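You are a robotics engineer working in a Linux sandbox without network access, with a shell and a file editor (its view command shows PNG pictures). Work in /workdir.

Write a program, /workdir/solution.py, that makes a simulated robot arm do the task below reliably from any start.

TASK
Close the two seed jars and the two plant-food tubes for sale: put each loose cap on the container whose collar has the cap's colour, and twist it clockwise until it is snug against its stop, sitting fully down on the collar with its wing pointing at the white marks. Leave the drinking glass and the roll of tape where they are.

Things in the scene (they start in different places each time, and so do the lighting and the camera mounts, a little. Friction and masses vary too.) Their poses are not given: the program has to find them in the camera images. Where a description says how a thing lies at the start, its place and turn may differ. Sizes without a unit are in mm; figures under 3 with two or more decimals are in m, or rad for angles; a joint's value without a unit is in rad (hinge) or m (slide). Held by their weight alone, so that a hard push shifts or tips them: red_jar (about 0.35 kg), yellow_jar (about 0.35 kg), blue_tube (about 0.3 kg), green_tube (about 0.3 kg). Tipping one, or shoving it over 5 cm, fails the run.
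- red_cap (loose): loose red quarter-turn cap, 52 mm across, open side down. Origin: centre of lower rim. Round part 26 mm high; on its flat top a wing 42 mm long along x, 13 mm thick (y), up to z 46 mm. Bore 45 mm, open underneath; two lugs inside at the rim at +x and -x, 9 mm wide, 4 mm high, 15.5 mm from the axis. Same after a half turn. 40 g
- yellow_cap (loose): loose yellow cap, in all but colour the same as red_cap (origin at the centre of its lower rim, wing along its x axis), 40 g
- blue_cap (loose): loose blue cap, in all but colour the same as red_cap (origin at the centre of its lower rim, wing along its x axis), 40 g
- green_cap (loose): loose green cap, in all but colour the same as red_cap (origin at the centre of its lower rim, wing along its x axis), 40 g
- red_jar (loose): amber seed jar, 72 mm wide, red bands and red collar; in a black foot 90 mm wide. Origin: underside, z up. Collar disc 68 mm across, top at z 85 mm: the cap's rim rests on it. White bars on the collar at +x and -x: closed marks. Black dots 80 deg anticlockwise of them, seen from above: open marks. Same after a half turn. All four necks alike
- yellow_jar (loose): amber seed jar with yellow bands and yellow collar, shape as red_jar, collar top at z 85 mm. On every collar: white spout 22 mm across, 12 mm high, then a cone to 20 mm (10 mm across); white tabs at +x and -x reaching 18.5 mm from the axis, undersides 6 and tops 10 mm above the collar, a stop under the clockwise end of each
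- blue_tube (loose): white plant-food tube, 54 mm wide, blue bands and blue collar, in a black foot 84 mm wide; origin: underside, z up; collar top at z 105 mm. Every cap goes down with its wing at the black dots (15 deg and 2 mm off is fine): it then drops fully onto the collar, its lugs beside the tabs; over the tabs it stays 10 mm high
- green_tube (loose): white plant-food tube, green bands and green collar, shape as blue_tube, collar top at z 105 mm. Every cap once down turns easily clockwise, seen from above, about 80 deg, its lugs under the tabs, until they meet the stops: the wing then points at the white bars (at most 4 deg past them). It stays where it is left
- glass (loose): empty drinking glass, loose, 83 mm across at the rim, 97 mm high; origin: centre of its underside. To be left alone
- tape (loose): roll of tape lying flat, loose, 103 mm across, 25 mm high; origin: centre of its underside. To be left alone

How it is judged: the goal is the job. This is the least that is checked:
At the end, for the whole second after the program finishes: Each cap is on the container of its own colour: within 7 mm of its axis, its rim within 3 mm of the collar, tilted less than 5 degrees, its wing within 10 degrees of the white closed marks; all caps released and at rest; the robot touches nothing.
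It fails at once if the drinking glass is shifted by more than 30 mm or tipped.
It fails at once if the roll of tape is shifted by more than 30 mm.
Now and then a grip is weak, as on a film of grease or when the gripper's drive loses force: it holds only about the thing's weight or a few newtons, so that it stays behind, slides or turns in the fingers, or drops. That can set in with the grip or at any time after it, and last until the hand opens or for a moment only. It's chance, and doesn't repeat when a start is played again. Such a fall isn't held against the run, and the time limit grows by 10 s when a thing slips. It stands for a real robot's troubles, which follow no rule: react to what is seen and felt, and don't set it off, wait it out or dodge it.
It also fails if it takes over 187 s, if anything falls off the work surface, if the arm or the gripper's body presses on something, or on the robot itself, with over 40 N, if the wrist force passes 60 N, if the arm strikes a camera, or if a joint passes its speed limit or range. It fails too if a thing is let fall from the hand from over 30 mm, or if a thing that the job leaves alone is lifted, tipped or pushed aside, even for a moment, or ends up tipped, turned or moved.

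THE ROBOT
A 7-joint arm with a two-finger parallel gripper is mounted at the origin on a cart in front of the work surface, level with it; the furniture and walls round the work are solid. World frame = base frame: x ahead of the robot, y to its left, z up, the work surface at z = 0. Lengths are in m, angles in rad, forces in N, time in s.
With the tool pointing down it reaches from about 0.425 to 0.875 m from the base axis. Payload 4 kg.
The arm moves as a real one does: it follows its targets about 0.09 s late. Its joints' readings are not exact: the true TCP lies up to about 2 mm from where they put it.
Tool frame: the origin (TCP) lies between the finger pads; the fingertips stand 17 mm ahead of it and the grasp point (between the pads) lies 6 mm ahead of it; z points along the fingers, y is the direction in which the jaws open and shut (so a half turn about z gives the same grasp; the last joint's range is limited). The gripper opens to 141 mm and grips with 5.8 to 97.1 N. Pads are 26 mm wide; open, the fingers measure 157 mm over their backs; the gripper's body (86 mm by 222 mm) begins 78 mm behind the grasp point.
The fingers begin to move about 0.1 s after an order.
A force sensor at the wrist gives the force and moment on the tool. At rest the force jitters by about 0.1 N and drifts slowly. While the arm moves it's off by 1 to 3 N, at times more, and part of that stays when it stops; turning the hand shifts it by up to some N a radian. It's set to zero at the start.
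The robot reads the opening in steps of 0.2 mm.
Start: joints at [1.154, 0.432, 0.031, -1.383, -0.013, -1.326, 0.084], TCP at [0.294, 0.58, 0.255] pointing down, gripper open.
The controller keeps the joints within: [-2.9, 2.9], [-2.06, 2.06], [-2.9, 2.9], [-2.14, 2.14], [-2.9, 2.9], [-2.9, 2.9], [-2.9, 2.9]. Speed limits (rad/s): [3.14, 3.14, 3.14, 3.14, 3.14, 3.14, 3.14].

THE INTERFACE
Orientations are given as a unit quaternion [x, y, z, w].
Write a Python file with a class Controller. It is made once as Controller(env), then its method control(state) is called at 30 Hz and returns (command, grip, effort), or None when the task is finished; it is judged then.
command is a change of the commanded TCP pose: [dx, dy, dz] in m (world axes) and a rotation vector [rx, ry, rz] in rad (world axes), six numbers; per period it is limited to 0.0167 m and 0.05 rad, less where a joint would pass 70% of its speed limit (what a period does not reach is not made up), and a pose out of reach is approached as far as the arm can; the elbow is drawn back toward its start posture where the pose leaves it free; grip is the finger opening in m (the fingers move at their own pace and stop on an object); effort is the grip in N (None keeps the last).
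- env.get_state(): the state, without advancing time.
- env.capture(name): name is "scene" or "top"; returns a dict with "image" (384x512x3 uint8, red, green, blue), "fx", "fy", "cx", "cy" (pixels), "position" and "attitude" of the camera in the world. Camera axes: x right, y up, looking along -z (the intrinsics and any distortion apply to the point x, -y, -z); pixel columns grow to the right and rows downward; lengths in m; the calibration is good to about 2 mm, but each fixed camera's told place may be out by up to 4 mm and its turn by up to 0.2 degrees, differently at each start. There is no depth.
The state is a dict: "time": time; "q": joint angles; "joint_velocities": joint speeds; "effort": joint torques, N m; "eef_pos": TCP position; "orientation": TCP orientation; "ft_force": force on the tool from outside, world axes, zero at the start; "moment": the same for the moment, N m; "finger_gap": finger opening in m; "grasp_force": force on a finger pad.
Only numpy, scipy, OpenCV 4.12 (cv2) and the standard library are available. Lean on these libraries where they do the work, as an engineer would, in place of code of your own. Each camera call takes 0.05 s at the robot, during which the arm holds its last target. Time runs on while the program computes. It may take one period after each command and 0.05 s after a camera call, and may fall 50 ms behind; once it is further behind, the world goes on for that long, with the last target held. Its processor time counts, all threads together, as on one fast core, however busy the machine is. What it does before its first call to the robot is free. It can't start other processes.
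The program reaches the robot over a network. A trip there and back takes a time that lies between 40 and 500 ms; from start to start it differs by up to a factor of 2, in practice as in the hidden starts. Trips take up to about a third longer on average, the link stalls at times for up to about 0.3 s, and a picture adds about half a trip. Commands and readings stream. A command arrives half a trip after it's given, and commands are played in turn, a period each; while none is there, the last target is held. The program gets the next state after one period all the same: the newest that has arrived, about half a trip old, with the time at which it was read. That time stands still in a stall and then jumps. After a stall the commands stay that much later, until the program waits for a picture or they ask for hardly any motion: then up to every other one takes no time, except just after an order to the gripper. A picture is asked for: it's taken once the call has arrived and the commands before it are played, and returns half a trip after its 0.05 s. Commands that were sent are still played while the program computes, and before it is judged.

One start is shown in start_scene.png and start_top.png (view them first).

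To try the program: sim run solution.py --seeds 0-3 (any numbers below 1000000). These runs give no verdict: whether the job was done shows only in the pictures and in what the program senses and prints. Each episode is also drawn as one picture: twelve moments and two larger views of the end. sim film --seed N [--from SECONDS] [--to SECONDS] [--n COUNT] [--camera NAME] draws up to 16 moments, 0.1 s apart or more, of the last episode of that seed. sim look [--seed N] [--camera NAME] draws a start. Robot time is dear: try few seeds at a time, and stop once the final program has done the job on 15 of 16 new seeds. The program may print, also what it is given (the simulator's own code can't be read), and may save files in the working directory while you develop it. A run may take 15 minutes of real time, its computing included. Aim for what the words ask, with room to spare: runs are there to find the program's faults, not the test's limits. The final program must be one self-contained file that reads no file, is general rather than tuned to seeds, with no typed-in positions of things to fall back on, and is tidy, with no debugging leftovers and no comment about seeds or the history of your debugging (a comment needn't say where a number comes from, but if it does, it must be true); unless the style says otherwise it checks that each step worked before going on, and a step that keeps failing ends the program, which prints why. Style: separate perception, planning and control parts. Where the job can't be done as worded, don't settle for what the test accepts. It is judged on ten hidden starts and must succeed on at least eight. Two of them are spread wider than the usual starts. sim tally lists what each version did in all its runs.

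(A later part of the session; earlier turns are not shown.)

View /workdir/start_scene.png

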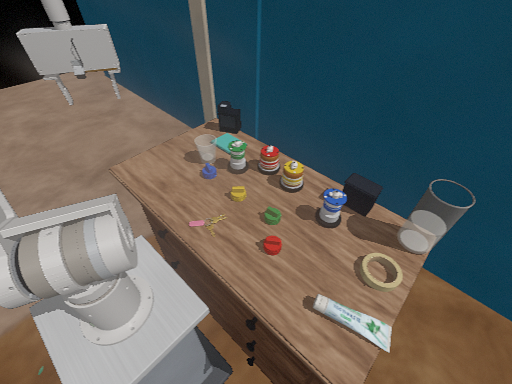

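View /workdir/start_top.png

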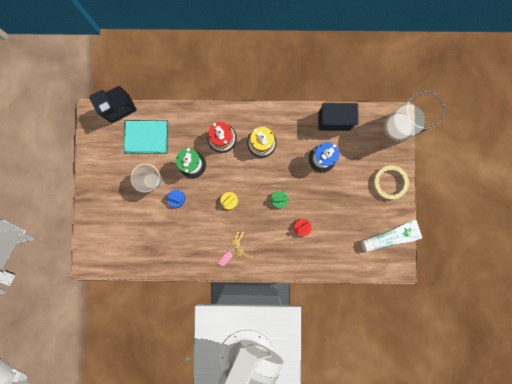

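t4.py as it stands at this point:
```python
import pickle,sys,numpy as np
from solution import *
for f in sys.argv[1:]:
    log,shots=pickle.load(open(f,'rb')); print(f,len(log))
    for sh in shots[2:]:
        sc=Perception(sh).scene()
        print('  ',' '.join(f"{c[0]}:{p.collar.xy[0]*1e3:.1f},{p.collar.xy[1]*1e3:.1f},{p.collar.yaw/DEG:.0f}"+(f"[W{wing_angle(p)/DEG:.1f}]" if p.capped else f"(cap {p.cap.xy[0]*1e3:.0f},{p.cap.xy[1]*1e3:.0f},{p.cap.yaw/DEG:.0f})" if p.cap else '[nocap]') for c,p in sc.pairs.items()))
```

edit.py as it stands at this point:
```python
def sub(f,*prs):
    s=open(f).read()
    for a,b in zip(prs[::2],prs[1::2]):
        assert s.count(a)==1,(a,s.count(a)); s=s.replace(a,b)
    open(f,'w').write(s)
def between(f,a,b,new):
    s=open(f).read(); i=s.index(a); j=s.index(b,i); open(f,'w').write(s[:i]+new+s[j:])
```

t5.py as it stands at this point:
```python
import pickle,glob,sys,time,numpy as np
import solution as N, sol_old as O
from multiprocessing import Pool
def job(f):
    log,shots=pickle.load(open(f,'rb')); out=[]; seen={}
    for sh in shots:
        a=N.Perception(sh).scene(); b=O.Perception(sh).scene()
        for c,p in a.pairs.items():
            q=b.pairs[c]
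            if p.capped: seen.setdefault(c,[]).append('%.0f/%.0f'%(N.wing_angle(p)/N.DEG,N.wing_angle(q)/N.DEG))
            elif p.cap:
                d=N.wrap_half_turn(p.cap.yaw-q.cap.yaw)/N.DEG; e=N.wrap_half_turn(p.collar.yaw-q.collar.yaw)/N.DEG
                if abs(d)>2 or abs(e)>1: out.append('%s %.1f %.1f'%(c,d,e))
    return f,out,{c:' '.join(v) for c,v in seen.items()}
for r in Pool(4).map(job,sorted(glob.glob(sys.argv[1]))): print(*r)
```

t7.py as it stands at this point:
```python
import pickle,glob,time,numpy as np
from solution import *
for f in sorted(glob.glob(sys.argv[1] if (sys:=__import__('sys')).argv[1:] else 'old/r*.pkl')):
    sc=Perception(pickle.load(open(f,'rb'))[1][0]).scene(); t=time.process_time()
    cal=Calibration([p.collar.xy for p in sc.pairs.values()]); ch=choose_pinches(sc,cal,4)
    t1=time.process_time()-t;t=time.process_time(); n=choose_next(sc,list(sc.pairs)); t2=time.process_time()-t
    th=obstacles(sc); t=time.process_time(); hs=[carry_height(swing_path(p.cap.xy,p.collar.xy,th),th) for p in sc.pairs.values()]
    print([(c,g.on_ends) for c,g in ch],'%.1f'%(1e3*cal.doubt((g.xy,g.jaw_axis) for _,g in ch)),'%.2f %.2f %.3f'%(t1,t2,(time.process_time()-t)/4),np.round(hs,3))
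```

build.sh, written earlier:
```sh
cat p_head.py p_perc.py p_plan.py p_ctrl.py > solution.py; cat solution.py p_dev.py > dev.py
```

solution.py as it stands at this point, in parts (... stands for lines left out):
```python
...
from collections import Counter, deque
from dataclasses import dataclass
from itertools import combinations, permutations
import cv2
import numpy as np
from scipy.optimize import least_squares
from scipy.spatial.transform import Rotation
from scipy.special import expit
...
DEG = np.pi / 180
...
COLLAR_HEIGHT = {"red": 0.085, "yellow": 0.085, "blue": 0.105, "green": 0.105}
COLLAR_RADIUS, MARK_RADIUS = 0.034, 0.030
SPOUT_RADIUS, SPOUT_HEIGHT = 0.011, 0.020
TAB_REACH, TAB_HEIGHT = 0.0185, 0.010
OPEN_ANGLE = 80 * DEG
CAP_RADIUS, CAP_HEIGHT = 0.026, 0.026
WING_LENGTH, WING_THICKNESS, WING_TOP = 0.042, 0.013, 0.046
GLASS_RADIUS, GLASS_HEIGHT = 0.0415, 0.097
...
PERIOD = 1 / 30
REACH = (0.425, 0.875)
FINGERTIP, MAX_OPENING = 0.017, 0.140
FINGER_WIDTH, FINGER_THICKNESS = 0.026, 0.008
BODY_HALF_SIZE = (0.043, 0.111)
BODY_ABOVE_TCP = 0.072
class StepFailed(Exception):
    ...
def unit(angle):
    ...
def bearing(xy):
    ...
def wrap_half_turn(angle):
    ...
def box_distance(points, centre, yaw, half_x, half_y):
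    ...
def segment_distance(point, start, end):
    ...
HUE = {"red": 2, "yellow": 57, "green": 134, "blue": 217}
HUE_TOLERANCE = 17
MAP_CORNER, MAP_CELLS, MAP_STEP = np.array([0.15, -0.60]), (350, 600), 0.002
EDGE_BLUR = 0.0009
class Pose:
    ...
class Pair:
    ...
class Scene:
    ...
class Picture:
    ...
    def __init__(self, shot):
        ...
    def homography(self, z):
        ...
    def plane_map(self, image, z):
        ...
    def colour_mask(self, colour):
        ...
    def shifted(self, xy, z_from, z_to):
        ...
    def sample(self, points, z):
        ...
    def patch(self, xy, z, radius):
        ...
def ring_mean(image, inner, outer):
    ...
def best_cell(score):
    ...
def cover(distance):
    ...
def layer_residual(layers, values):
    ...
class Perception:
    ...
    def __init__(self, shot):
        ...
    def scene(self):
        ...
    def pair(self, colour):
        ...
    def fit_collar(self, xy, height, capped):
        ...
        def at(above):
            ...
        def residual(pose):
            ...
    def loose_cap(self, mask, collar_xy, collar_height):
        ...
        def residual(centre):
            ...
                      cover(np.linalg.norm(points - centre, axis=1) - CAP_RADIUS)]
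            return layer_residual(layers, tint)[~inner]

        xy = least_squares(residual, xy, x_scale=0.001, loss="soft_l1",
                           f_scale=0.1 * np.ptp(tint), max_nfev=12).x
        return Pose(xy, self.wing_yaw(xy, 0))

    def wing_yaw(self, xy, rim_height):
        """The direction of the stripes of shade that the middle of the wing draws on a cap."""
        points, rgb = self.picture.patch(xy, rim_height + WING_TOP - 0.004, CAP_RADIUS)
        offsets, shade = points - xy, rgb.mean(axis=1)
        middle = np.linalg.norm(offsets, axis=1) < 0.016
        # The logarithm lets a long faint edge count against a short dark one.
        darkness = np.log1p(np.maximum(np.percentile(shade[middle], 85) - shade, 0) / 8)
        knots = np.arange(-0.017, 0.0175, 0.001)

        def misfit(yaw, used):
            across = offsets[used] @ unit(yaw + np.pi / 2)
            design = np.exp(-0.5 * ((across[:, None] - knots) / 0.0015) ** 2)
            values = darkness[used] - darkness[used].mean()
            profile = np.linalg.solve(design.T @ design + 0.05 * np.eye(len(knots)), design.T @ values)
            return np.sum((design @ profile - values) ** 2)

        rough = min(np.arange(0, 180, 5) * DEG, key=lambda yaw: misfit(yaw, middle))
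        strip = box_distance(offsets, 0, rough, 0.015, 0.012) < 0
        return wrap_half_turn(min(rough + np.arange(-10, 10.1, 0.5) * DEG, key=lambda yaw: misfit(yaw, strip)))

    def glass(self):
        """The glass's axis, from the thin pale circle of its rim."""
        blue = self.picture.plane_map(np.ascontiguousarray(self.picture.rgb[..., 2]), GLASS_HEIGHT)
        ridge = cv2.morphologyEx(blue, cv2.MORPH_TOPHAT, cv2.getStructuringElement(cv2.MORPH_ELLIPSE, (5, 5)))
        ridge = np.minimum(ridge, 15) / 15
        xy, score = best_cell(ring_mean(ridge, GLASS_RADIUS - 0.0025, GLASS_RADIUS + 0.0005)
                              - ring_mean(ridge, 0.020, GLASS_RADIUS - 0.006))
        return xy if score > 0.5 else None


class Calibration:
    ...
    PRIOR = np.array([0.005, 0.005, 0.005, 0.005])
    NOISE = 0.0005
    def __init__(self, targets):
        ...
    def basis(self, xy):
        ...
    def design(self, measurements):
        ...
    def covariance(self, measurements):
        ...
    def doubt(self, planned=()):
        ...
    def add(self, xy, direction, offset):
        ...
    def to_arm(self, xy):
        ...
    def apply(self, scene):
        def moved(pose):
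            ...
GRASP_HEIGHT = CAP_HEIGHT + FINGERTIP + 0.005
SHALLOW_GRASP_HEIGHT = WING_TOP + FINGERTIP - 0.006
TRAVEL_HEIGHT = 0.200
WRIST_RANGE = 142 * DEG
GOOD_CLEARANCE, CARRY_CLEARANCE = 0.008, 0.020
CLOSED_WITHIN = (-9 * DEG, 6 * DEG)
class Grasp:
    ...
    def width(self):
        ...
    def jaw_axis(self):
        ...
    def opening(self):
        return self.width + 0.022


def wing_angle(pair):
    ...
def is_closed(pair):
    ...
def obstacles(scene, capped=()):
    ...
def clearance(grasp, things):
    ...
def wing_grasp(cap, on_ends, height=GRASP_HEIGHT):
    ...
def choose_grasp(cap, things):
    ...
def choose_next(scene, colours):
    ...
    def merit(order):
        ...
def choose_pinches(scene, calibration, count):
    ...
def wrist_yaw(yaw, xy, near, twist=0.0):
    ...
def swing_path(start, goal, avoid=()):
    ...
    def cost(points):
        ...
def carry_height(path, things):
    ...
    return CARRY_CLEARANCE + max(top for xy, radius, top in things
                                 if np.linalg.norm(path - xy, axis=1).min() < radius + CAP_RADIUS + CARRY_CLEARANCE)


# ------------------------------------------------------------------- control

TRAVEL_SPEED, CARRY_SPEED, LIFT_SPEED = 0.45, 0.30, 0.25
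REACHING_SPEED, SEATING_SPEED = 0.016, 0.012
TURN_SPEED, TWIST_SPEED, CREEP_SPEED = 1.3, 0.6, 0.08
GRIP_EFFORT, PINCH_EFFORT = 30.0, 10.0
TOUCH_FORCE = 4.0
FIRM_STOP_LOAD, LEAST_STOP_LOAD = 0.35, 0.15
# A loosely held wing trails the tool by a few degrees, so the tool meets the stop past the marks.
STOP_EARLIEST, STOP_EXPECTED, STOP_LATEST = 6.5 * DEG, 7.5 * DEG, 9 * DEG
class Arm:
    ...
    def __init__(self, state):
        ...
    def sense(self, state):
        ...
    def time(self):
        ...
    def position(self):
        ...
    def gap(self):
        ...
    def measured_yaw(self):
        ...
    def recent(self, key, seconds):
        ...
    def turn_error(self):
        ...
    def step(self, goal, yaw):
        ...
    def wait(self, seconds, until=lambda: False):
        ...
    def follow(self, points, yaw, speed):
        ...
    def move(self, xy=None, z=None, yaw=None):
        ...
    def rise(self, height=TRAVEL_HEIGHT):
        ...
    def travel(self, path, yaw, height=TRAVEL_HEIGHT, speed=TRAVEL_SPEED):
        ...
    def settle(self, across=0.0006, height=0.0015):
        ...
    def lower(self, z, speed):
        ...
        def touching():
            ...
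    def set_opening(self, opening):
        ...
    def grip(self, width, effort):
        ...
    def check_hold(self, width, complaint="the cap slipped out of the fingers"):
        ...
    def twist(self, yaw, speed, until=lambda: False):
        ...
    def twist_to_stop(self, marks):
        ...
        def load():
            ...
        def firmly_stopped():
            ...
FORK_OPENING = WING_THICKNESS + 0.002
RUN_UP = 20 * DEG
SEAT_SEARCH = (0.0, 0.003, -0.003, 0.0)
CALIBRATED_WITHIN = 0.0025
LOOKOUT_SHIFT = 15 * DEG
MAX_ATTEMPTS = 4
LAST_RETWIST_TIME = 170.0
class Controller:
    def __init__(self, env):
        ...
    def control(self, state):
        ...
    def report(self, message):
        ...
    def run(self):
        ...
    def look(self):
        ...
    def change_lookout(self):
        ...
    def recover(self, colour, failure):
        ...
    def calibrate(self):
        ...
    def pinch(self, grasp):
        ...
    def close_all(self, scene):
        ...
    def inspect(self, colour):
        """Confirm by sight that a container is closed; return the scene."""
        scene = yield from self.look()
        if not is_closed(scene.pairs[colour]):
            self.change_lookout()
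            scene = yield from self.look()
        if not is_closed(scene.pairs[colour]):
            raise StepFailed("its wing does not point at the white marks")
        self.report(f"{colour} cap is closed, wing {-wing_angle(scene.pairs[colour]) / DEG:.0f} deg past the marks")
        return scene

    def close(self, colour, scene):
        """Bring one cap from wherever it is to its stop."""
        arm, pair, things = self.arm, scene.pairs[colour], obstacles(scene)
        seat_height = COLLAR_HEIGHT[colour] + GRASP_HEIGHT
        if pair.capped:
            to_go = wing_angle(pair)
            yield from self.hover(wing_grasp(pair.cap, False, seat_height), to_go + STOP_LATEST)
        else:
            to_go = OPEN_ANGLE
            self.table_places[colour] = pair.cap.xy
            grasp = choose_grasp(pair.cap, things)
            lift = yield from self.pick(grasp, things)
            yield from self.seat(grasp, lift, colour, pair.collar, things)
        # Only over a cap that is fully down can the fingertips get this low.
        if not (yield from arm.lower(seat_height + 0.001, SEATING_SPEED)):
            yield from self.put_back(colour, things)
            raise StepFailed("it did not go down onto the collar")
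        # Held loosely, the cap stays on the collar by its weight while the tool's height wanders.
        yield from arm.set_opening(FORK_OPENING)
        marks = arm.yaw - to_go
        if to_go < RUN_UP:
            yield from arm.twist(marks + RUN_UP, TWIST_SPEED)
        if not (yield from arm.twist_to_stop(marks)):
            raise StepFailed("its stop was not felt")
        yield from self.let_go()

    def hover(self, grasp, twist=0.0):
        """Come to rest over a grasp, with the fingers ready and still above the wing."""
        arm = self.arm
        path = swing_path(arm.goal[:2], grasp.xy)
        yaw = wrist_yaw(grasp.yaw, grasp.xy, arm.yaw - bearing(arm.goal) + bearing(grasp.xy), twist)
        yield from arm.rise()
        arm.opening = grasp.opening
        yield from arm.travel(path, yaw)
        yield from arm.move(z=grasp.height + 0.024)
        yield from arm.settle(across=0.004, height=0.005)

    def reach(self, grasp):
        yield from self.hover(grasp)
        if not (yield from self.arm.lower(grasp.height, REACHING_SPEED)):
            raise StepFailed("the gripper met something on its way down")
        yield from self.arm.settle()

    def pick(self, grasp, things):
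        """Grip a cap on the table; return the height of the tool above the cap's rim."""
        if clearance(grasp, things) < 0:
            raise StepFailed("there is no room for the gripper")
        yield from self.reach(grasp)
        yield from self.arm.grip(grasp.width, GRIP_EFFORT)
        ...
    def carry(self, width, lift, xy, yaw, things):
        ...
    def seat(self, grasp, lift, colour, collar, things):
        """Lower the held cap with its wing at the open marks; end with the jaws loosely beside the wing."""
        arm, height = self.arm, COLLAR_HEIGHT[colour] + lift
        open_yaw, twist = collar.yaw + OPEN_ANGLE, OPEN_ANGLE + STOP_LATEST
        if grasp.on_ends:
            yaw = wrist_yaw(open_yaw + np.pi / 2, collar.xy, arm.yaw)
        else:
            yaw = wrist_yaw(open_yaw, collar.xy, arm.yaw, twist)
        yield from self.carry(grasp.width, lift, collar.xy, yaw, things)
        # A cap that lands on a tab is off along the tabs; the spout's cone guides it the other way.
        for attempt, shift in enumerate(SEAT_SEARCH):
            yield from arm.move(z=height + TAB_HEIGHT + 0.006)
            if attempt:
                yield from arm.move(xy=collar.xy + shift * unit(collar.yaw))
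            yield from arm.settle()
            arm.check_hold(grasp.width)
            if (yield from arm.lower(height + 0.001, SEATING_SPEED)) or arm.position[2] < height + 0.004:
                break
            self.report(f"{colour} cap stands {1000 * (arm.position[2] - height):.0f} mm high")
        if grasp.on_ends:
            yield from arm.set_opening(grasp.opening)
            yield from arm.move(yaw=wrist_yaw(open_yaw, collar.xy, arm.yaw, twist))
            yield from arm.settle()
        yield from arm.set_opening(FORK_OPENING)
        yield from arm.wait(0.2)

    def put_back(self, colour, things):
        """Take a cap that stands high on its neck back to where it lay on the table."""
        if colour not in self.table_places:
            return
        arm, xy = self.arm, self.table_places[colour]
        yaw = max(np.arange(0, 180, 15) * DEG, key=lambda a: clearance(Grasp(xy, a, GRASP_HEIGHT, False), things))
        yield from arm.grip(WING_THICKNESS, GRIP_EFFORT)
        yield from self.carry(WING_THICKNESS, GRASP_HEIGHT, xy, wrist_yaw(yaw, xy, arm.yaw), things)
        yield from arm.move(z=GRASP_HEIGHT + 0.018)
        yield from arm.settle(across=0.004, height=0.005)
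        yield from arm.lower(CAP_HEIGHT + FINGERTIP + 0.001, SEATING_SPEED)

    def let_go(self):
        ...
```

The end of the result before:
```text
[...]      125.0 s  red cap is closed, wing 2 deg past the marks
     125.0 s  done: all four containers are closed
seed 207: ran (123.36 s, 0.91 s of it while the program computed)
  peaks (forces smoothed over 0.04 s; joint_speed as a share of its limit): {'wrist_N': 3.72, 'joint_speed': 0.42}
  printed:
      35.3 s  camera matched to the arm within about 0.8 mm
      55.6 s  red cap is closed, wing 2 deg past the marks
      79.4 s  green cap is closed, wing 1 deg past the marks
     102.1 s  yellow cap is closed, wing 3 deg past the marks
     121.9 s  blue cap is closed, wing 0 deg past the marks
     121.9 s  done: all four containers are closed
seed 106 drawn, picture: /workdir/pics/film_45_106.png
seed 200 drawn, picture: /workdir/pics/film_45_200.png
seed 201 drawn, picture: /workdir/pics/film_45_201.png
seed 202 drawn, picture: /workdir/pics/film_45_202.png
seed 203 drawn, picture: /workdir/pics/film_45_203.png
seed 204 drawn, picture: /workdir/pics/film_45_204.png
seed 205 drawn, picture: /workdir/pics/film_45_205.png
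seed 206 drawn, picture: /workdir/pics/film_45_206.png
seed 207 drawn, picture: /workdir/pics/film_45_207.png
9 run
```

```bash
cd /workdir; sim film --seed 205 --from 103 --to 110 --n 8; mv data/r*.pkl old2/; cat > probe.py <<'E'
import pickle
class Controller:
    def __init__(s, env): s.env=env
    def control(s, st):
        pickle.dump(([],[s.env.capture('top')]),open('/workdir/data/p205.pkl','wb'))
E
ls -t pics | head -2; cp pics/$(ls -t pics | head -1) pics/f.png; sim run dev.py --seeds 205; python3 t4.py data/r*.pkl
```

View /workdir/pics/f.png

```text
picture: /workdir/pics/part_0_205.png
part_0_205.png
film_45_207.png
seed 205: ran (159.82 s, 2.09 s of it while the program computed)
  peaks (forces smoothed over 0.04 s; joint_speed as a share of its limit): {'wrist_N': 49.57, 'joint_speed': 0.61}
  printed:
      38.0 s  camera matched to the arm within about 0.7 mm
      43.9 s  yellow cap: the cap slipped out of the fingers
      69.3 s  yellow cap is closed, wing 3 deg past the marks
      91.3 s  green cap is closed, wing 2 deg past the marks
      96.5 s  blue cap: the gripper met something on its way down
     105.2 s  blue cap: the gripper met something on its way down
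     134.9 s  red cap is closed, wing 1 deg past the marks
     158.2 s  blue cap is closed, wing 1 deg past the marks
     158.2 s  done: all four containers are closed
    /workdir/data/r57209.pkl [[2.5, 1.5], [3.0, 0.1], [3.6, 0.3], [3.3, 1.8]] r[W-1.6] y[W-3.4] g[W-2.4] b[W-1.0]
seed 205 drawn, picture: /workdir/pics/film_46_205.png
1 run
data/r57209.pkl 4562
   r:511.8,144.2,-33(cap 534,-284,74) y:543.5,-131.6,10(cap 315,295,-25) g:660.0,-105.8,45(cap 513,35,-31) b:661.5,169.8,-43(cap 431,-13,-86)
   r:512.2,144.1,-32(cap 534,-284,74) y:543.0,-131.7,10[W-3.3] g:660.0,-105.8,45(cap 513,35,-33) b:661.3,170.0,-43(cap 430,-13,-7)
   r:512.2,144.1,-32(cap 534,-284,74) y:543.0,-131.7,10[W-3.3] g:659.5,-105.8,45[W-2.4] b:661.3,169.9,-43(cap 430,-13,-7)
   r:512.2,144.1,-32(cap 534,-284,74) y:543.0,-131.7,10[W-3.3] g:659.5,-105.8,45[W-2.4] b:661.5,170.3,-43(cap 430,-9,-6)
   r:512.2,144.1,-32(cap 534,-285,74) y:543.0,-131.7,10[W-3.4] g:659.5,-105.8,45[W-2.4] b:661.4,169.9,-43(cap 430,-5,74)
   r:511.7,144.4,-33[W-1.1] y:543.0,-131.7,10[W-3.3] g:659.5,-105.8,45[W-1.9] b:661.4,169.9,-43(cap 430,-5,74)
   r:511.7,144.4,-33[W-1.6] y:543.0,-131.7,10[W-3.4] g:659.5,-105.8,45[W-2.4] b:661.6,170.1,-45[W-1.0]
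```

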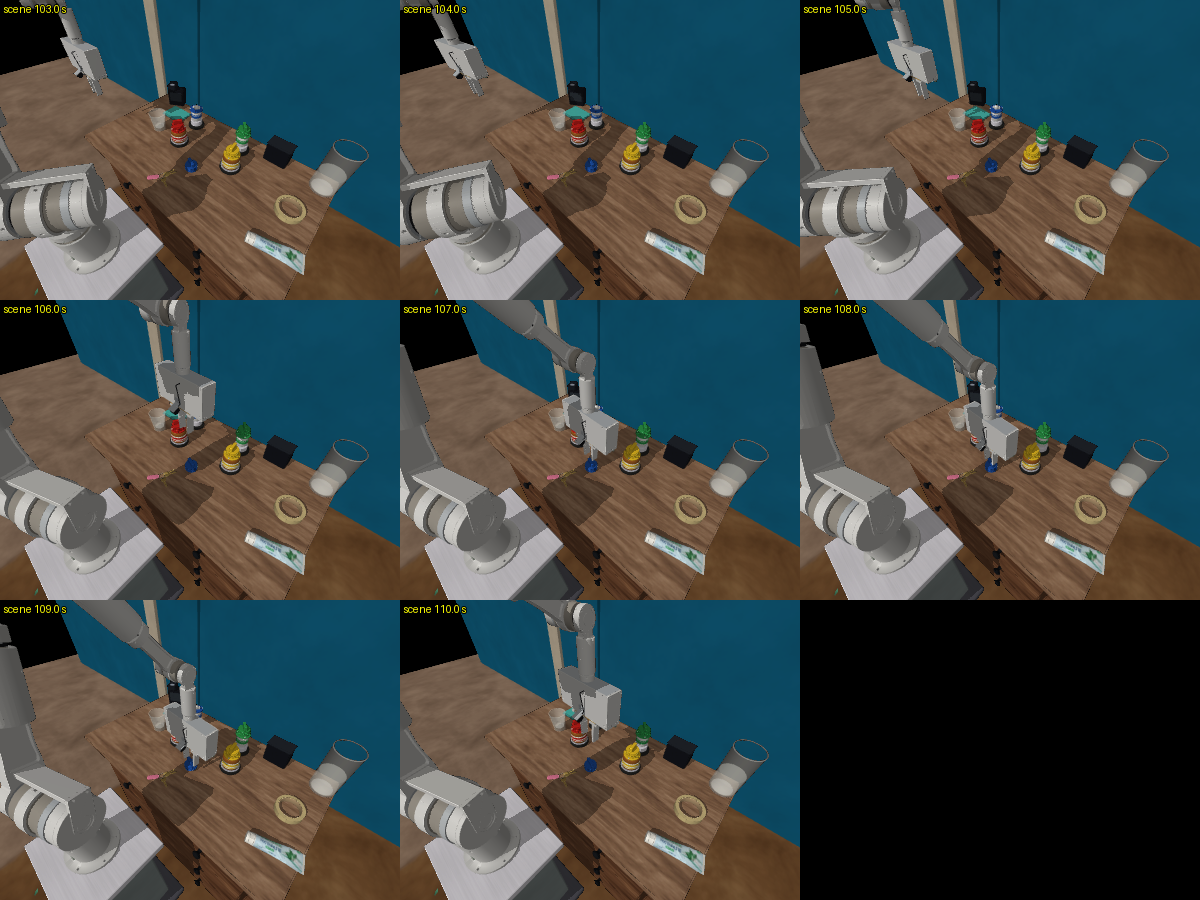

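```bash
cd /workdir; mv data/r*.pkl old2/; cat > mk.py <<'E'
import pickle,glob,numpy as np
from solution import *
from multiprocessing import Pool
def job(f):
    out=[]
    for i,sh in enumerate(pickle.load(open(f,'rb'))[1]):
        for c,p in Perception(sh).scene().pairs.items():
            if p.cap: out.append((f,i,c,p))
    return out
R=sum(Pool(4).map(job,glob.glob('old*/r*.pkl')),[]); pickle.dump(R,open('data/caps.pk','wb')); print(len(R))
E
OMP_NUM_THREADS=1 python3 mk.py; cat > t8.py <<'E'
import pickle,functools,numpy as np,cv2
from solution import *
R=pickle.load(open('data/caps.pk','rb'))
@functools.cache
def shots(f): return pickle.load(open(f,'rb'))[1]
def est(pic,xy,rim):
    top=rim+WING_TOP
    grid=np.stack(np.mgrid[-15:16,-13:14],-1)*.001
    def score(yaw):
        L=np.log(pic.sample(xy+grid@np.array([unit(yaw),unit(yaw+np.pi/2)]),top).mean(-1)+10)
        g=L[:,2:]-L[:,:-2]
        g=g/(np.abs(g)+K)
        e=g.mean(0)**2
        return e.sum()
    A=np.arange(0,180,3)*DEG; s=np.array([score(a) for a in A]); k=s.argmax()
    far=np.abs(wrap_half_turn(A-A[k]))>25*DEG
    return A[k], s[far].max()/s[k]
for K in(.01,.02,.05):
  ims=[];rat=[];dd=[]
  for f,i,c,p in R:
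    pic=Picture(shots(f)[i]); rim=COLLAR_HEIGHT[c]*p.capped
    y,r=est(pic,p.cap.xy,rim); d=wrap_half_turn(y-p.cap.yaw)/DEG; rat.append(r); dd.append(d)
    if abs(d)>6 or r>.75:
        g=p.cap.xy+np.stack(np.mgrid[100:-100:-1,100:-100:-1],-1)*.00035
        a=pic.sample(g,rim+WING_TOP)[...,::-1].astype(np.uint8).copy()
        for yy,col in((y,(255,255,255)),(p.cap.yaw,(0,0,0))):
            u=unit(yy)[::-1]*100
            for s in(-1,1): cv2.line(a,tuple((100+s*u).astype(int)),tuple((100+s*.65*u).astype(int)),col,2)
        cv2.putText(a,'%.2f'%r,(2,15),0,.5,(0,0,0)); ims.append(a)
  print(K,len(ims),np.percentile(rat,[50,90,99,100]),np.percentile(np.abs(dd),[50,90,99]))
  ims=ims[:45]
  while len(ims)%9: ims.append(ims[0]*0)
  cv2.imwrite('pics/k%g.png'%K,np.vstack([np.hstack(ims[i:i+9]) for i in range(0,len(ims),9)]))
E
OMP_NUM_THREADS=1 python3 t8.py
```

View /workdir/pics/k0.02.png

```text
576
0.01 11 [0.07692467 0.16111808 0.32925917 0.7321822 ] [ 1.   2.  16.5]
0.02 12 [0.06826945 0.15260217 0.33930499 0.75863993] [ 0.5    2.    16.375]
0.05 12 [0.06276521 0.15016107 0.36428851 0.82226557] [ 1.     2.    16.375]
```

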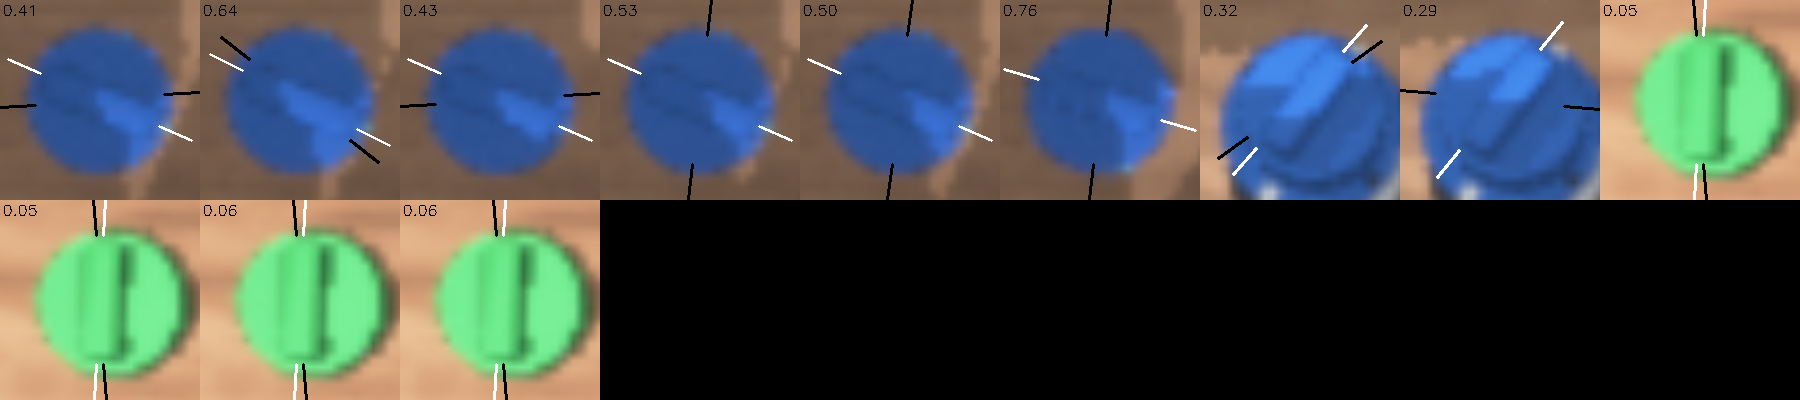

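```bash
cd /workdir; python3 - <<'E'
from edit import *
between('p_perc.py','    def wing_yaw(','    def glass(','''    def wing_yaw(self, xy, rim_height):
        """The direction of the straight edges that run the whole length of the wing's middle."""
        grid = np.stack(np.mgrid[-15:16, -13:14], axis=-1) * 0.001

        def straightness(yaw):
            points = xy + grid @ np.array([unit(yaw), unit(yaw + np.pi / 2)])
            shade = np.log(self.picture.sample(points, rim_height + WING_TOP).mean(axis=-1) + 10)
            slope = shade[:, 2:] - shade[:, :-2]
            # Each slope casts a bounded vote, so a faint edge counts as much as a shadow's.
            votes = slope / (np.abs(slope) + 0.01)
            return np.sum(votes.mean(axis=0) ** 2)

        rough = max(np.arange(0, 180, 4) * DEG, key=straightness)
        return wrap_half_turn(max(rough + np.arange(-4, 4.1, 0.5) * DEG, key=straightness))

''')
sub('p_plan.py','''        return self.width + 0.022
''','''        """Wide enough to come down round the wing even if its direction was misread."""
        return WING_LENGTH + (0.022 if self.on_ends else 0.010)
''')
sub('p_ctrl.py','= 0.016, 0.012','= 0.013, 0.010','grasp.height + 0.024','grasp.height + 0.022',
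'''            yield from self.hover(wing_grasp(pair.cap, False, seat_height), to_go + STOP_LATEST)
''','''            yield from self.reach(wing_grasp(pair.cap, False, seat_height + 0.007), to_go + STOP_LATEST)
''','''            yield from self.seat(grasp, lift, colour, pair.collar, things)
''','''            yield from self.seat(grasp, lift, colour, pair.collar, things)
        # Held loosely, the cap stays on the collar by its weight while the tool's height wanders.
        yield from arm.set_opening(FORK_OPENING)
        yield from arm.wait(0.2)
''','''        # Held loosely, the cap stays on the collar by its weight while the tool's height wanders.
        yield from arm.set_opening(FORK_OPENING)
        marks''','        marks','''        yield from arm.set_opening(FORK_OPENING)
        yield from arm.wait(0.2)

    def put_back''','''
    def put_back''','end with the jaws loosely beside the wing','end with the jaws facing the wing\'s sides',
'''    def hover(self, grasp, twist=0.0):
        """Come to rest over a grasp, with the fingers ready and still above the wing."""''','''    def reach(self, grasp, twist=0.0):
        """Bring the open fingers down round a wing, leaving the wrist room for a twist."""''',
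'''
    def reach(self, grasp):
        yield from self.hover(grasp)
        if not (yield from self.arm.lower(grasp.height, REACHING_SPEED)):
            raise StepFailed("the gripper met something on its way down")
        yield from self.arm.settle()
''','''        if not (yield from arm.lower(grasp.height, REACHING_SPEED)):
            raise StepFailed("the gripper met something on its way down")
        yield from arm.settle()
''','''        self.report(f"{colour} cap is closed, wing {-wing_angle(scene.pairs[colour]) / DEG:.0f} deg past the marks")
''','''        past = round(-wing_angle(scene.pairs[colour]) / DEG)
        self.report(f"{colour} cap is closed, wing {past} deg past the marks")
''')
E
sh build.sh; awk 'length>120' solution.py; OMP_NUM_THREADS=1 python3 t5.py 'old2/r*.pkl' | cut -c1-420;  OMP_NUM_THREADS=1 python3 t7.py 'old*/r*.pkl' | awk '{print $(NF-8),$(NF-7)}' | tr '\n' ';'; sed -n '/^# -.* control/,$p' solution.py
```

```text
old2/r1807.pkl [] {'red': '-3/-3 -3/-3 -3/-3 -3/-3', 'yellow': '-3/-2 -3/-3 -3/-3', 'green': '-2/-2 -2/-2', 'blue': '-5/-6'}
old2/r26359.pkl [] {'red': '-3/88 -4/88 -4/87 -4/88 -3/89 -3/88 -3/88', 'yellow': '39/39 -3/-2 -3/-2 -3/-1', 'green': '-2/-1 -2/-2', 'blue': '-3/-4'}
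old2/r31788.pkl ['yellow 89.0 0.0', 'yellow 87.0 0.0', 'green 5.5 0.0', 'yellow 87.5 0.0', 'green 5.5 -0.0', 'yellow 87.0 0.0', 'yellow 87.5 0.0'] {'red': '-2/-4 -2/-4 -2/-4 -2/-4', 'green': '-6/-5 -6/-4 -6/-5', 'blue': '-5/-10 -5/-10', 'yellow': '-5/-4'}
old2/r44726.pkl ['yellow 2.0 0.0', 'yellow 2.0 -0.0', 'yellow 2.0 -0.0'] {'red': '-5/-5 -4/-4 -4/-4 -5/-4 -5/-4 -4/-4', 'green': '-2/4 -2/3 -2/3 -3/4 -2/5', 'blue': '-10/-23 -8/-34 -4/-5 -3/-2', 'yellow': '-3/-3 -3/-3 -2/-3'}
old2/r57209.pkl ['blue -83.0 0.0', 'blue -73.0 0.0', 'blue 71.0 0.0', 'blue -83.0 -0.0', 'blue -82.0 0.0', 'blue -75.0 0.0', 'blue 82.0 0.0', 'blue 81.0 0.0'] {'yellow': '-3/-3 -3/-2 -3/-3 -3/-3 -3/-3 -3/-3', 'green': '-2/-2 -2/-2 -2/-2 -2/-1 -2/-2', 'red': '-0/-1 -0/-1', 'blue': '-1/-1'}
old2/r59801.pkl [] {'yellow': '2/2 2/2 -1/2 -1/1', 'green': '-5/-6 -5/-6 -5/-6', 'blue': '-5/-20 -4/-20', 'red': '-1/-3'}
False)] 0.8;False)] 1.5;False)] 1.0;False)] 1.2;False)] 1.5;False)] 0.8;False)] 1.3;False)] 0.8;False)] 1.0;False)] 0.8;True)] 1.1;False)] 0.8;False)] 0.8;False)] 1.0;False)] 0.6;False)] 0.8;False)] 0.7;False)] 0.8;# ------------------------------------------------------------------- control

TRAVEL_SPEED, CARRY_SPEED, LIFT_SPEED = 0.45, 0.30, 0.25
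REACHING_SPEED, SEATING_SPEED = 0.013, 0.010
TURN_SPEED, TWIST_SPEED, CREEP_SPEED = 1.3, 0.6, 0.08
GRIP_EFFORT, PINCH_EFFORT = 30.0, 10.0
TOUCH_FORCE = 4.0
FIRM_STOP_LOAD, LEAST_STOP_LOAD = 0.35, 0.15
# A loosely held wing trails the tool by a few degrees, so the tool meets the stop past the marks.
STOP_EARLIEST, STOP_EXPECTED, STOP_LATEST = 6.5 * DEG, 7.5 * DEG, 9 * DEG


class Arm:
    """Motions of the downward-pointing tool. Each is a generator of one command per period."""

    def __init__(self, state):
        self.states = deque([state], maxlen=60)
        self.goal, self.yaw = self.position, self.measured_yaw
        self.opening, self.effort = state["finger_gap"], GRIP_EFFORT

    def sense(self, state):
        if state["time"] > self.time:
            self.states.append(state)

    @property
    def time(self):
        return self.states[-1]["time"]

    @property
    def position(self):
        return np.array(self.states[-1]["eef_pos"], float)

    @property
    def gap(self):
        return self.states[-1]["finger_gap"]

    @property
    def measured_yaw(self):
        return bearing(Rotation.from_quat(self.states[-1]["orientation"]).apply([1, 0, 0]))

    def recent(self, key, seconds):
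        """The newest readings, reaching at least this far back even where the link has stalled."""
        newer = sum(state["time"] > self.time - seconds for state in self.states)
        return np.array([state[key] for state in list(self.states)[-newer - 1:]])

    def turn_error(self):
        wanted = Rotation.from_euler("xz", [np.pi, self.yaw])
        return (wanted * Rotation.from_quat(self.states[-1]["orientation"]).inv()).as_rotvec()

    def step(self, goal, yaw):
        command = np.concatenate([goal - self.goal, [0, 0, yaw - self.yaw]])
        self.goal, self.yaw = np.array(goal, float), yaw
        yield command

    def wait(self, seconds, until=lambda: False):
        """Stand still; return whether the condition came true in time."""
        end = self.time + seconds
        while not until():
            if self.time >= end:
                return False
            yield np.zeros(6)
        return True

    def follow(self, points, yaw, speed):
        """Run along a path, speeding up and slowing down smoothly, and turn to the yaw meanwhile."""
        along = np.concatenate([[0], np.cumsum(np.linalg.norm(np.diff(points, axis=0), axis=1) + 1e-9)])
        start_yaw = self.yaw
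        duration = max(along[-1] / speed, abs(yaw - start_yaw) / TURN_SPEED, 0.2) * np.pi / 2
        for phase in np.linspace(0, np.pi, int(duration / PERIOD) + 2)[1:]:
            share = (1 - np.cos(phase)) / 2
            goal = np.array([np.interp(share * along[-1], along, axis) for axis in points.T])
            yield from self.step(goal, start_yaw + share * (yaw - start_yaw))

    def move(self, xy=None, z=None, yaw=None):
        goal = np.append(self.goal[:2] if xy is None else xy, self.goal[2] if z is None else z)
        yield from self.follow(np.array([self.goal, goal]), self.yaw if yaw is None else yaw, LIFT_SPEED)

    def rise(self, height=TRAVEL_HEIGHT):
        if self.goal[2] < height - 0.001:
            yield from self.move(z=height)

    def travel(self, path, yaw, height=TRAVEL_HEIGHT, speed=TRAVEL_SPEED):
        """Rise to a height, then swing along a path."""
        yield from self.rise(height)
        heights = np.linspace(self.goal[2], height, len(path))
        yield from self.follow(np.column_stack([path, heights]), yaw, speed)

    def settle(self, across=0.0006, height=0.0015):
        """Wait until the tool is at its goal; make up an error that remains when it has stopped."""
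        start = corrected = self.time
        while self.time < start + 6:
            errors = self.goal - self.recent("eef_pos", 0.15)
            if (np.linalg.norm(errors[:, :2], axis=1).max() < across and np.abs(errors[:, 2]).max() < height
                    and np.linalg.norm(self.turn_error()) < 0.7 * DEG):
                return
            if self.time > corrected + 1.2 and np.ptp(self.recent("eef_pos", 0.4), axis=0).max() < 0.0002:
                if np.linalg.norm(errors[-1]) > 0.02:
                    break
                corrected = self.time
                yield from [np.concatenate([errors[-1], self.turn_error()]) / 4] * 4
            yield np.zeros(6)
        self.goal, self.yaw = self.position, self.yaw - self.turn_error()[2]
        raise StepFailed("the arm does not reach its goal")

    def lower(self, z, speed):
        """Feel the way down to a height. Stop on touching something; return whether the way was free."""
        rest = self.recent("ft_force", 0.15)[:, 2].mean()

        def touching():
            return self.recent("ft_force", 0.03)[:, 2].min() - rest > TOUCH_FORCE

        while self.goal[2] > z and not touching():
            yield from self.step(np.append(self.goal[:2], max(z, self.goal[2] - speed * PERIOD)), self.yaw)
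        yield from self.wait(2.0, lambda: touching() or self.position[2] < z + 0.001)
        if not touching():
            return True
        yield from self.step(np.append(self.goal[:2], min(self.position[2], self.goal[2] + 0.016)), self.yaw)
        return False

    def set_opening(self, opening):
        self.opening = opening
        if not (yield from self.wait(2.5, lambda: abs(self.gap - opening) < 0.001)):
            raise StepFailed("the fingers do not reach their opening")

    def grip(self, width, effort):
        """Close on something of a known width."""
        self.opening, self.effort = 0.0, effort
        start = self.gap
        yield from self.wait(2.0, lambda: self.gap < start - 0.0008
                             and np.ptp(self.recent("finger_gap", 0.15)) < 0.0003)
        self.check_hold(width, "the wing is not between the fingers")

    def check_hold(self, width, complaint="the cap slipped out of the fingers"):
        if abs(self.gap - width) > 0.002:
            raise StepFailed(complaint)

    def twist(self, yaw, speed, until=lambda: False):
        """Turn steadily to a yaw; return whether the condition stopped the turn."""
        for step_yaw in np.linspace(self.yaw, yaw, int(abs(yaw - self.yaw) / speed / PERIOD) + 2)[1:]:
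            if until():
                return True
            yield from self.step(self.goal, step_yaw)
        return until()

    def twist_to_stop(self, marks):
        """Turn clockwise to the marks, then creep on until the pads feel the stop; return whether they did."""
        def load():
            return self.recent("grasp_force", 0.06).min()

        def firmly_stopped():
            return self.yaw < marks - STOP_EARLIEST and load() > FIRM_STOP_LOAD

        yield from self.twist(marks, TWIST_SPEED)
        for past in (STOP_EXPECTED, STOP_LATEST):
            yield from self.twist(marks - past, CREEP_SPEED, firmly_stopped)
            if (yield from self.wait(0.8, lambda: load() > LEAST_STOP_LOAD)):
                return True
        return False


# ------------------------------------------------------------------- the job

FORK_OPENING = WING_THICKNESS + 0.002
RUN_UP = 20 * DEG
SEAT_SEARCH = (0.0, 0.003, -0.003, 0.0)
CALIBRATED_WITHIN = 0.0025
LOOKOUT_SHIFT = 15 * DEG
MAX_ATTEMPTS = 4
LAST_RETWIST_TIME = 170.0


class Controller:
    def __init__(self, env):
        self.env = env
        self.arm = self.job = self.calibration = self.start_place = None
        self.table_places = {}
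        self.stand_aside = False

    def control(self, state):
        if self.job is None:
            self.arm, self.job = Arm(state), self.run()
        self.arm.sense(state)
        command = next(self.job, None)
        return None if command is None else (command, self.arm.opening, self.arm.effort)

    def report(self, message):
        print(f"{self.arm.time:6.1f} s  {message}")

    def run(self):
        self.start_place = self.arm.goal[:2]
        try:
            scene = yield from self.calibrate()
            yield from self.close_all(scene)
            self.report("done: all four containers are closed")
        except StepFailed as failure:
            self.report(f"giving up: {failure}")

    def look(self):
        """Swing out of the top camera's view and read the scene."""
        arm = self.arm
        side = bearing(self.start_place) + self.stand_aside * LOOKOUT_SHIFT
        lookout = np.linalg.norm(self.start_place) * unit(side)
        if np.linalg.norm(arm.goal[:2] - lookout) > 0.01:
            turn = np.clip(arm.yaw - bearing(arm.goal), -np.pi / 2, np.pi / 2)
            yield from arm.travel(swing_path(arm.goal[:2], lookout), side + turn)
        for _ in range(3):
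            scene = Perception(self.env.capture("top")).scene()
            yield np.zeros(6)
            missing = [colour for colour, pair in scene.pairs.items() if pair is None]
            if not missing:
                return scene
        raise StepFailed(f"cannot see the {missing[0]} container")

    def change_lookout(self):
        """Stand elsewhere for the next picture, in case the arm's shadow misled the last."""
        self.stand_aside = not self.stand_aside

    def recover(self, colour, failure):
        self.report(f"{colour} cap: {failure}")
        self.change_lookout()
        yield from self.let_go()

    def calibrate(self):
        """Pinch caps, which centres them between the jaws, and see where the camera then puts them."""
        scene = yield from self.look()
        calibration = self.calibration = Calibration([pair.collar.xy for pair in scene.pairs.values()])
        for count in (4, 2, 2):
            felt = []
            for colour, grasp in choose_pinches(scene, calibration, count):
                try:
                    felt.append((colour, grasp.jaw_axis, (yield from self.pinch(grasp))))
                except StepFailed as failure:
                    yield from self.recover(colour, failure)
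                    felt = [earlier for earlier in felt if earlier[0] != colour]
            scene = yield from self.look()
            for colour, axis, xy in felt:
                cap = scene.pairs[colour].cap
                if cap and np.linalg.norm(xy - cap.xy) < 0.015:
                    calibration.add(cap.xy, axis, axis @ (xy - cap.xy))
            if calibration.doubt() < CALIBRATED_WITHIN:
                break
        self.report(f"camera matched to the arm within about {1000 * calibration.doubt():.1f} mm")
        return scene

    def pinch(self, grasp):
        """Grip a loose cap lightly and let it go; return where the tool stood."""
        yield from self.reach(grasp)
        yield from self.arm.grip(grasp.width, PINCH_EFFORT)
        xy = self.arm.position[:2]
        yield from self.arm.set_opening(grasp.opening)
        return xy

    def close_all(self, scene):
        """Close one container after another; each counts once it has both felt and looked right."""
        attempts, trouble, closed = Counter(), {}, set()
        while True:
            scene = self.calibration.apply(scene)
            unclosed = [colour for colour, pair in scene.pairs.items() if not (colour in closed and pair.capped)]
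            if not unclosed:
                return
            ready = [colour for colour in unclosed if scene.pairs[colour].cap and attempts[colour] < MAX_ATTEMPTS
                     and not (scene.pairs[colour].capped and self.arm.time > LAST_RETWIST_TIME)]
            if not ready:
                colour = unclosed[0]
                reason = trouble.get(colour, "out of time") if scene.pairs[colour].cap else "it is not in sight"
                raise StepFailed(f"{colour} cap: {reason}")
            colour = choose_next(scene, ready)
            attempts[colour] += 1
            closed.discard(colour)
            try:
                yield from self.close(colour, scene)
                scene = yield from self.inspect(colour)
                closed.add(colour)
            except StepFailed as failure:
                trouble[colour] = str(failure)
                yield from self.recover(colour, failure)
                scene = yield from self.look()

    def inspect(self, colour):
        """Confirm by sight that a container is closed; return the scene."""
        scene = yield from self.look()
        if not is_closed(scene.pairs[colour]):
            self.change_lookout()
            scene = yield from self.look()
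        if not is_closed(scene.pairs[colour]):
            raise StepFailed("its wing does not point at the white marks")
        past = round(-wing_angle(scene.pairs[colour]) / DEG)
        self.report(f"{colour} cap is closed, wing {past} deg past the marks")
        return scene

    def close(self, colour, scene):
        """Bring one cap from wherever it is to its stop."""
        arm, pair, things = self.arm, scene.pairs[colour], obstacles(scene)
        seat_height = COLLAR_HEIGHT[colour] + GRASP_HEIGHT
        if pair.capped:
            to_go = wing_angle(pair)
            yield from self.reach(wing_grasp(pair.cap, False, seat_height + 0.007), to_go + STOP_LATEST)
        else:
            to_go = OPEN_ANGLE
            self.table_places[colour] = pair.cap.xy
            grasp = choose_grasp(pair.cap, things)
            lift = yield from self.pick(grasp, things)
            yield from self.seat(grasp, lift, colour, pair.collar, things)
        # Held loosely, the cap stays on the collar by its weight while the tool's height wanders.
        yield from arm.set_opening(FORK_OPENING)
        yield from arm.wait(0.2)
        # Only over a cap that is fully down can the fingertips get this low.
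        if not (yield from arm.lower(seat_height + 0.001, SEATING_SPEED)):
            yield from self.put_back(colour, things)
            raise StepFailed("it did not go down onto the collar")
        marks = arm.yaw - to_go
        if to_go < RUN_UP:
            yield from arm.twist(marks + RUN_UP, TWIST_SPEED)
        if not (yield from arm.twist_to_stop(marks)):
            raise StepFailed("its stop was not felt")
        yield from self.let_go()

    def reach(self, grasp, twist=0.0):
        """Bring the open fingers down round a wing, leaving the wrist room for a twist."""
        arm = self.arm
        path = swing_path(arm.goal[:2], grasp.xy)
        yaw = wrist_yaw(grasp.yaw, grasp.xy, arm.yaw - bearing(arm.goal) + bearing(grasp.xy), twist)
        yield from arm.rise()
        arm.opening = grasp.opening
        yield from arm.travel(path, yaw)
        yield from arm.move(z=grasp.height + 0.022)
        yield from arm.settle(across=0.004, height=0.005)
        if not (yield from arm.lower(grasp.height, REACHING_SPEED)):
            raise StepFailed("the gripper met something on its way down")
        yield from arm.settle()

    def pick(self, grasp, things):
        """Grip a cap on the table; return the height of the tool above the cap's rim."""
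        if clearance(grasp, things) < 0:
            raise StepFailed("there is no room for the gripper")
        yield from self.reach(grasp)
        yield from self.arm.grip(grasp.width, GRIP_EFFORT)
        return self.arm.position[2]

    def carry(self, width, lift, xy, yaw, things):
        """Lift the held cap and take it over to a place, round other things where there is a way."""
        arm = self.arm
        path = swing_path(arm.goal[:2], xy, things)
        height = carry_height(path, things) + lift
        yield from arm.rise(height)
        arm.check_hold(width)
        yield from arm.travel(path, yaw, height, CARRY_SPEED)
        arm.check_hold(width)

    def seat(self, grasp, lift, colour, collar, things):
        """Lower the held cap with its wing at the open marks; end with the jaws facing the wing's sides."""
        arm, height = self.arm, COLLAR_HEIGHT[colour] + lift
        open_yaw, twist = collar.yaw + OPEN_ANGLE, OPEN_ANGLE + STOP_LATEST
        if grasp.on_ends:
            yaw = wrist_yaw(open_yaw + np.pi / 2, collar.xy, arm.yaw)
        else:
            yaw = wrist_yaw(open_yaw, collar.xy, arm.yaw, twist)
        yield from self.carry(grasp.width, lift, collar.xy, yaw, things)
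        # A cap that lands on a tab is off along the tabs; the spout's cone guides it the other way.
        for attempt, shift in enumerate(SEAT_SEARCH):
            yield from arm.move(z=height + TAB_HEIGHT + 0.006)
            if attempt:
                yield from arm.move(xy=collar.xy + shift * unit(collar.yaw))
            yield from arm.settle()
            arm.check_hold(grasp.width)
            if (yield from arm.lower(height + 0.001, SEATING_SPEED)) or arm.position[2] < height + 0.004:
                break
            self.report(f"{colour} cap stands {1000 * (arm.position[2] - height):.0f} mm high")
        if grasp.on_ends:
            yield from arm.set_opening(grasp.opening)
            yield from arm.move(yaw=wrist_yaw(open_yaw, collar.xy, arm.yaw, twist))
            yield from arm.settle()

    def put_back(self, colour, things):
        """Take a cap that stands high on its neck back to where it lay on the table."""
        if colour not in self.table_places:
            return
        arm, xy = self.arm, self.table_places[colour]
        yaw = max(np.arange(0, 180, 15) * DEG, key=lambda a: clearance(Grasp(xy, a, GRASP_HEIGHT, False), things))
        yield from arm.grip(WING_THICKNESS, GRIP_EFFORT)
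        yield from self.carry(WING_THICKNESS, GRASP_HEIGHT, xy, wrist_yaw(yaw, xy, arm.yaw), things)
        yield from arm.move(z=GRASP_HEIGHT + 0.018)
        yield from arm.settle(across=0.004, height=0.005)
        yield from arm.lower(CAP_HEIGHT + FINGERTIP + 0.001, SEATING_SPEED)

    def let_go(self):
        arm = self.arm
        arm.opening = min(max(arm.opening, arm.gap + 0.015), MAX_OPENING)
        yield from arm.wait(1.5, lambda: arm.gap > arm.opening - 0.004)
        yield from arm.rise()
```

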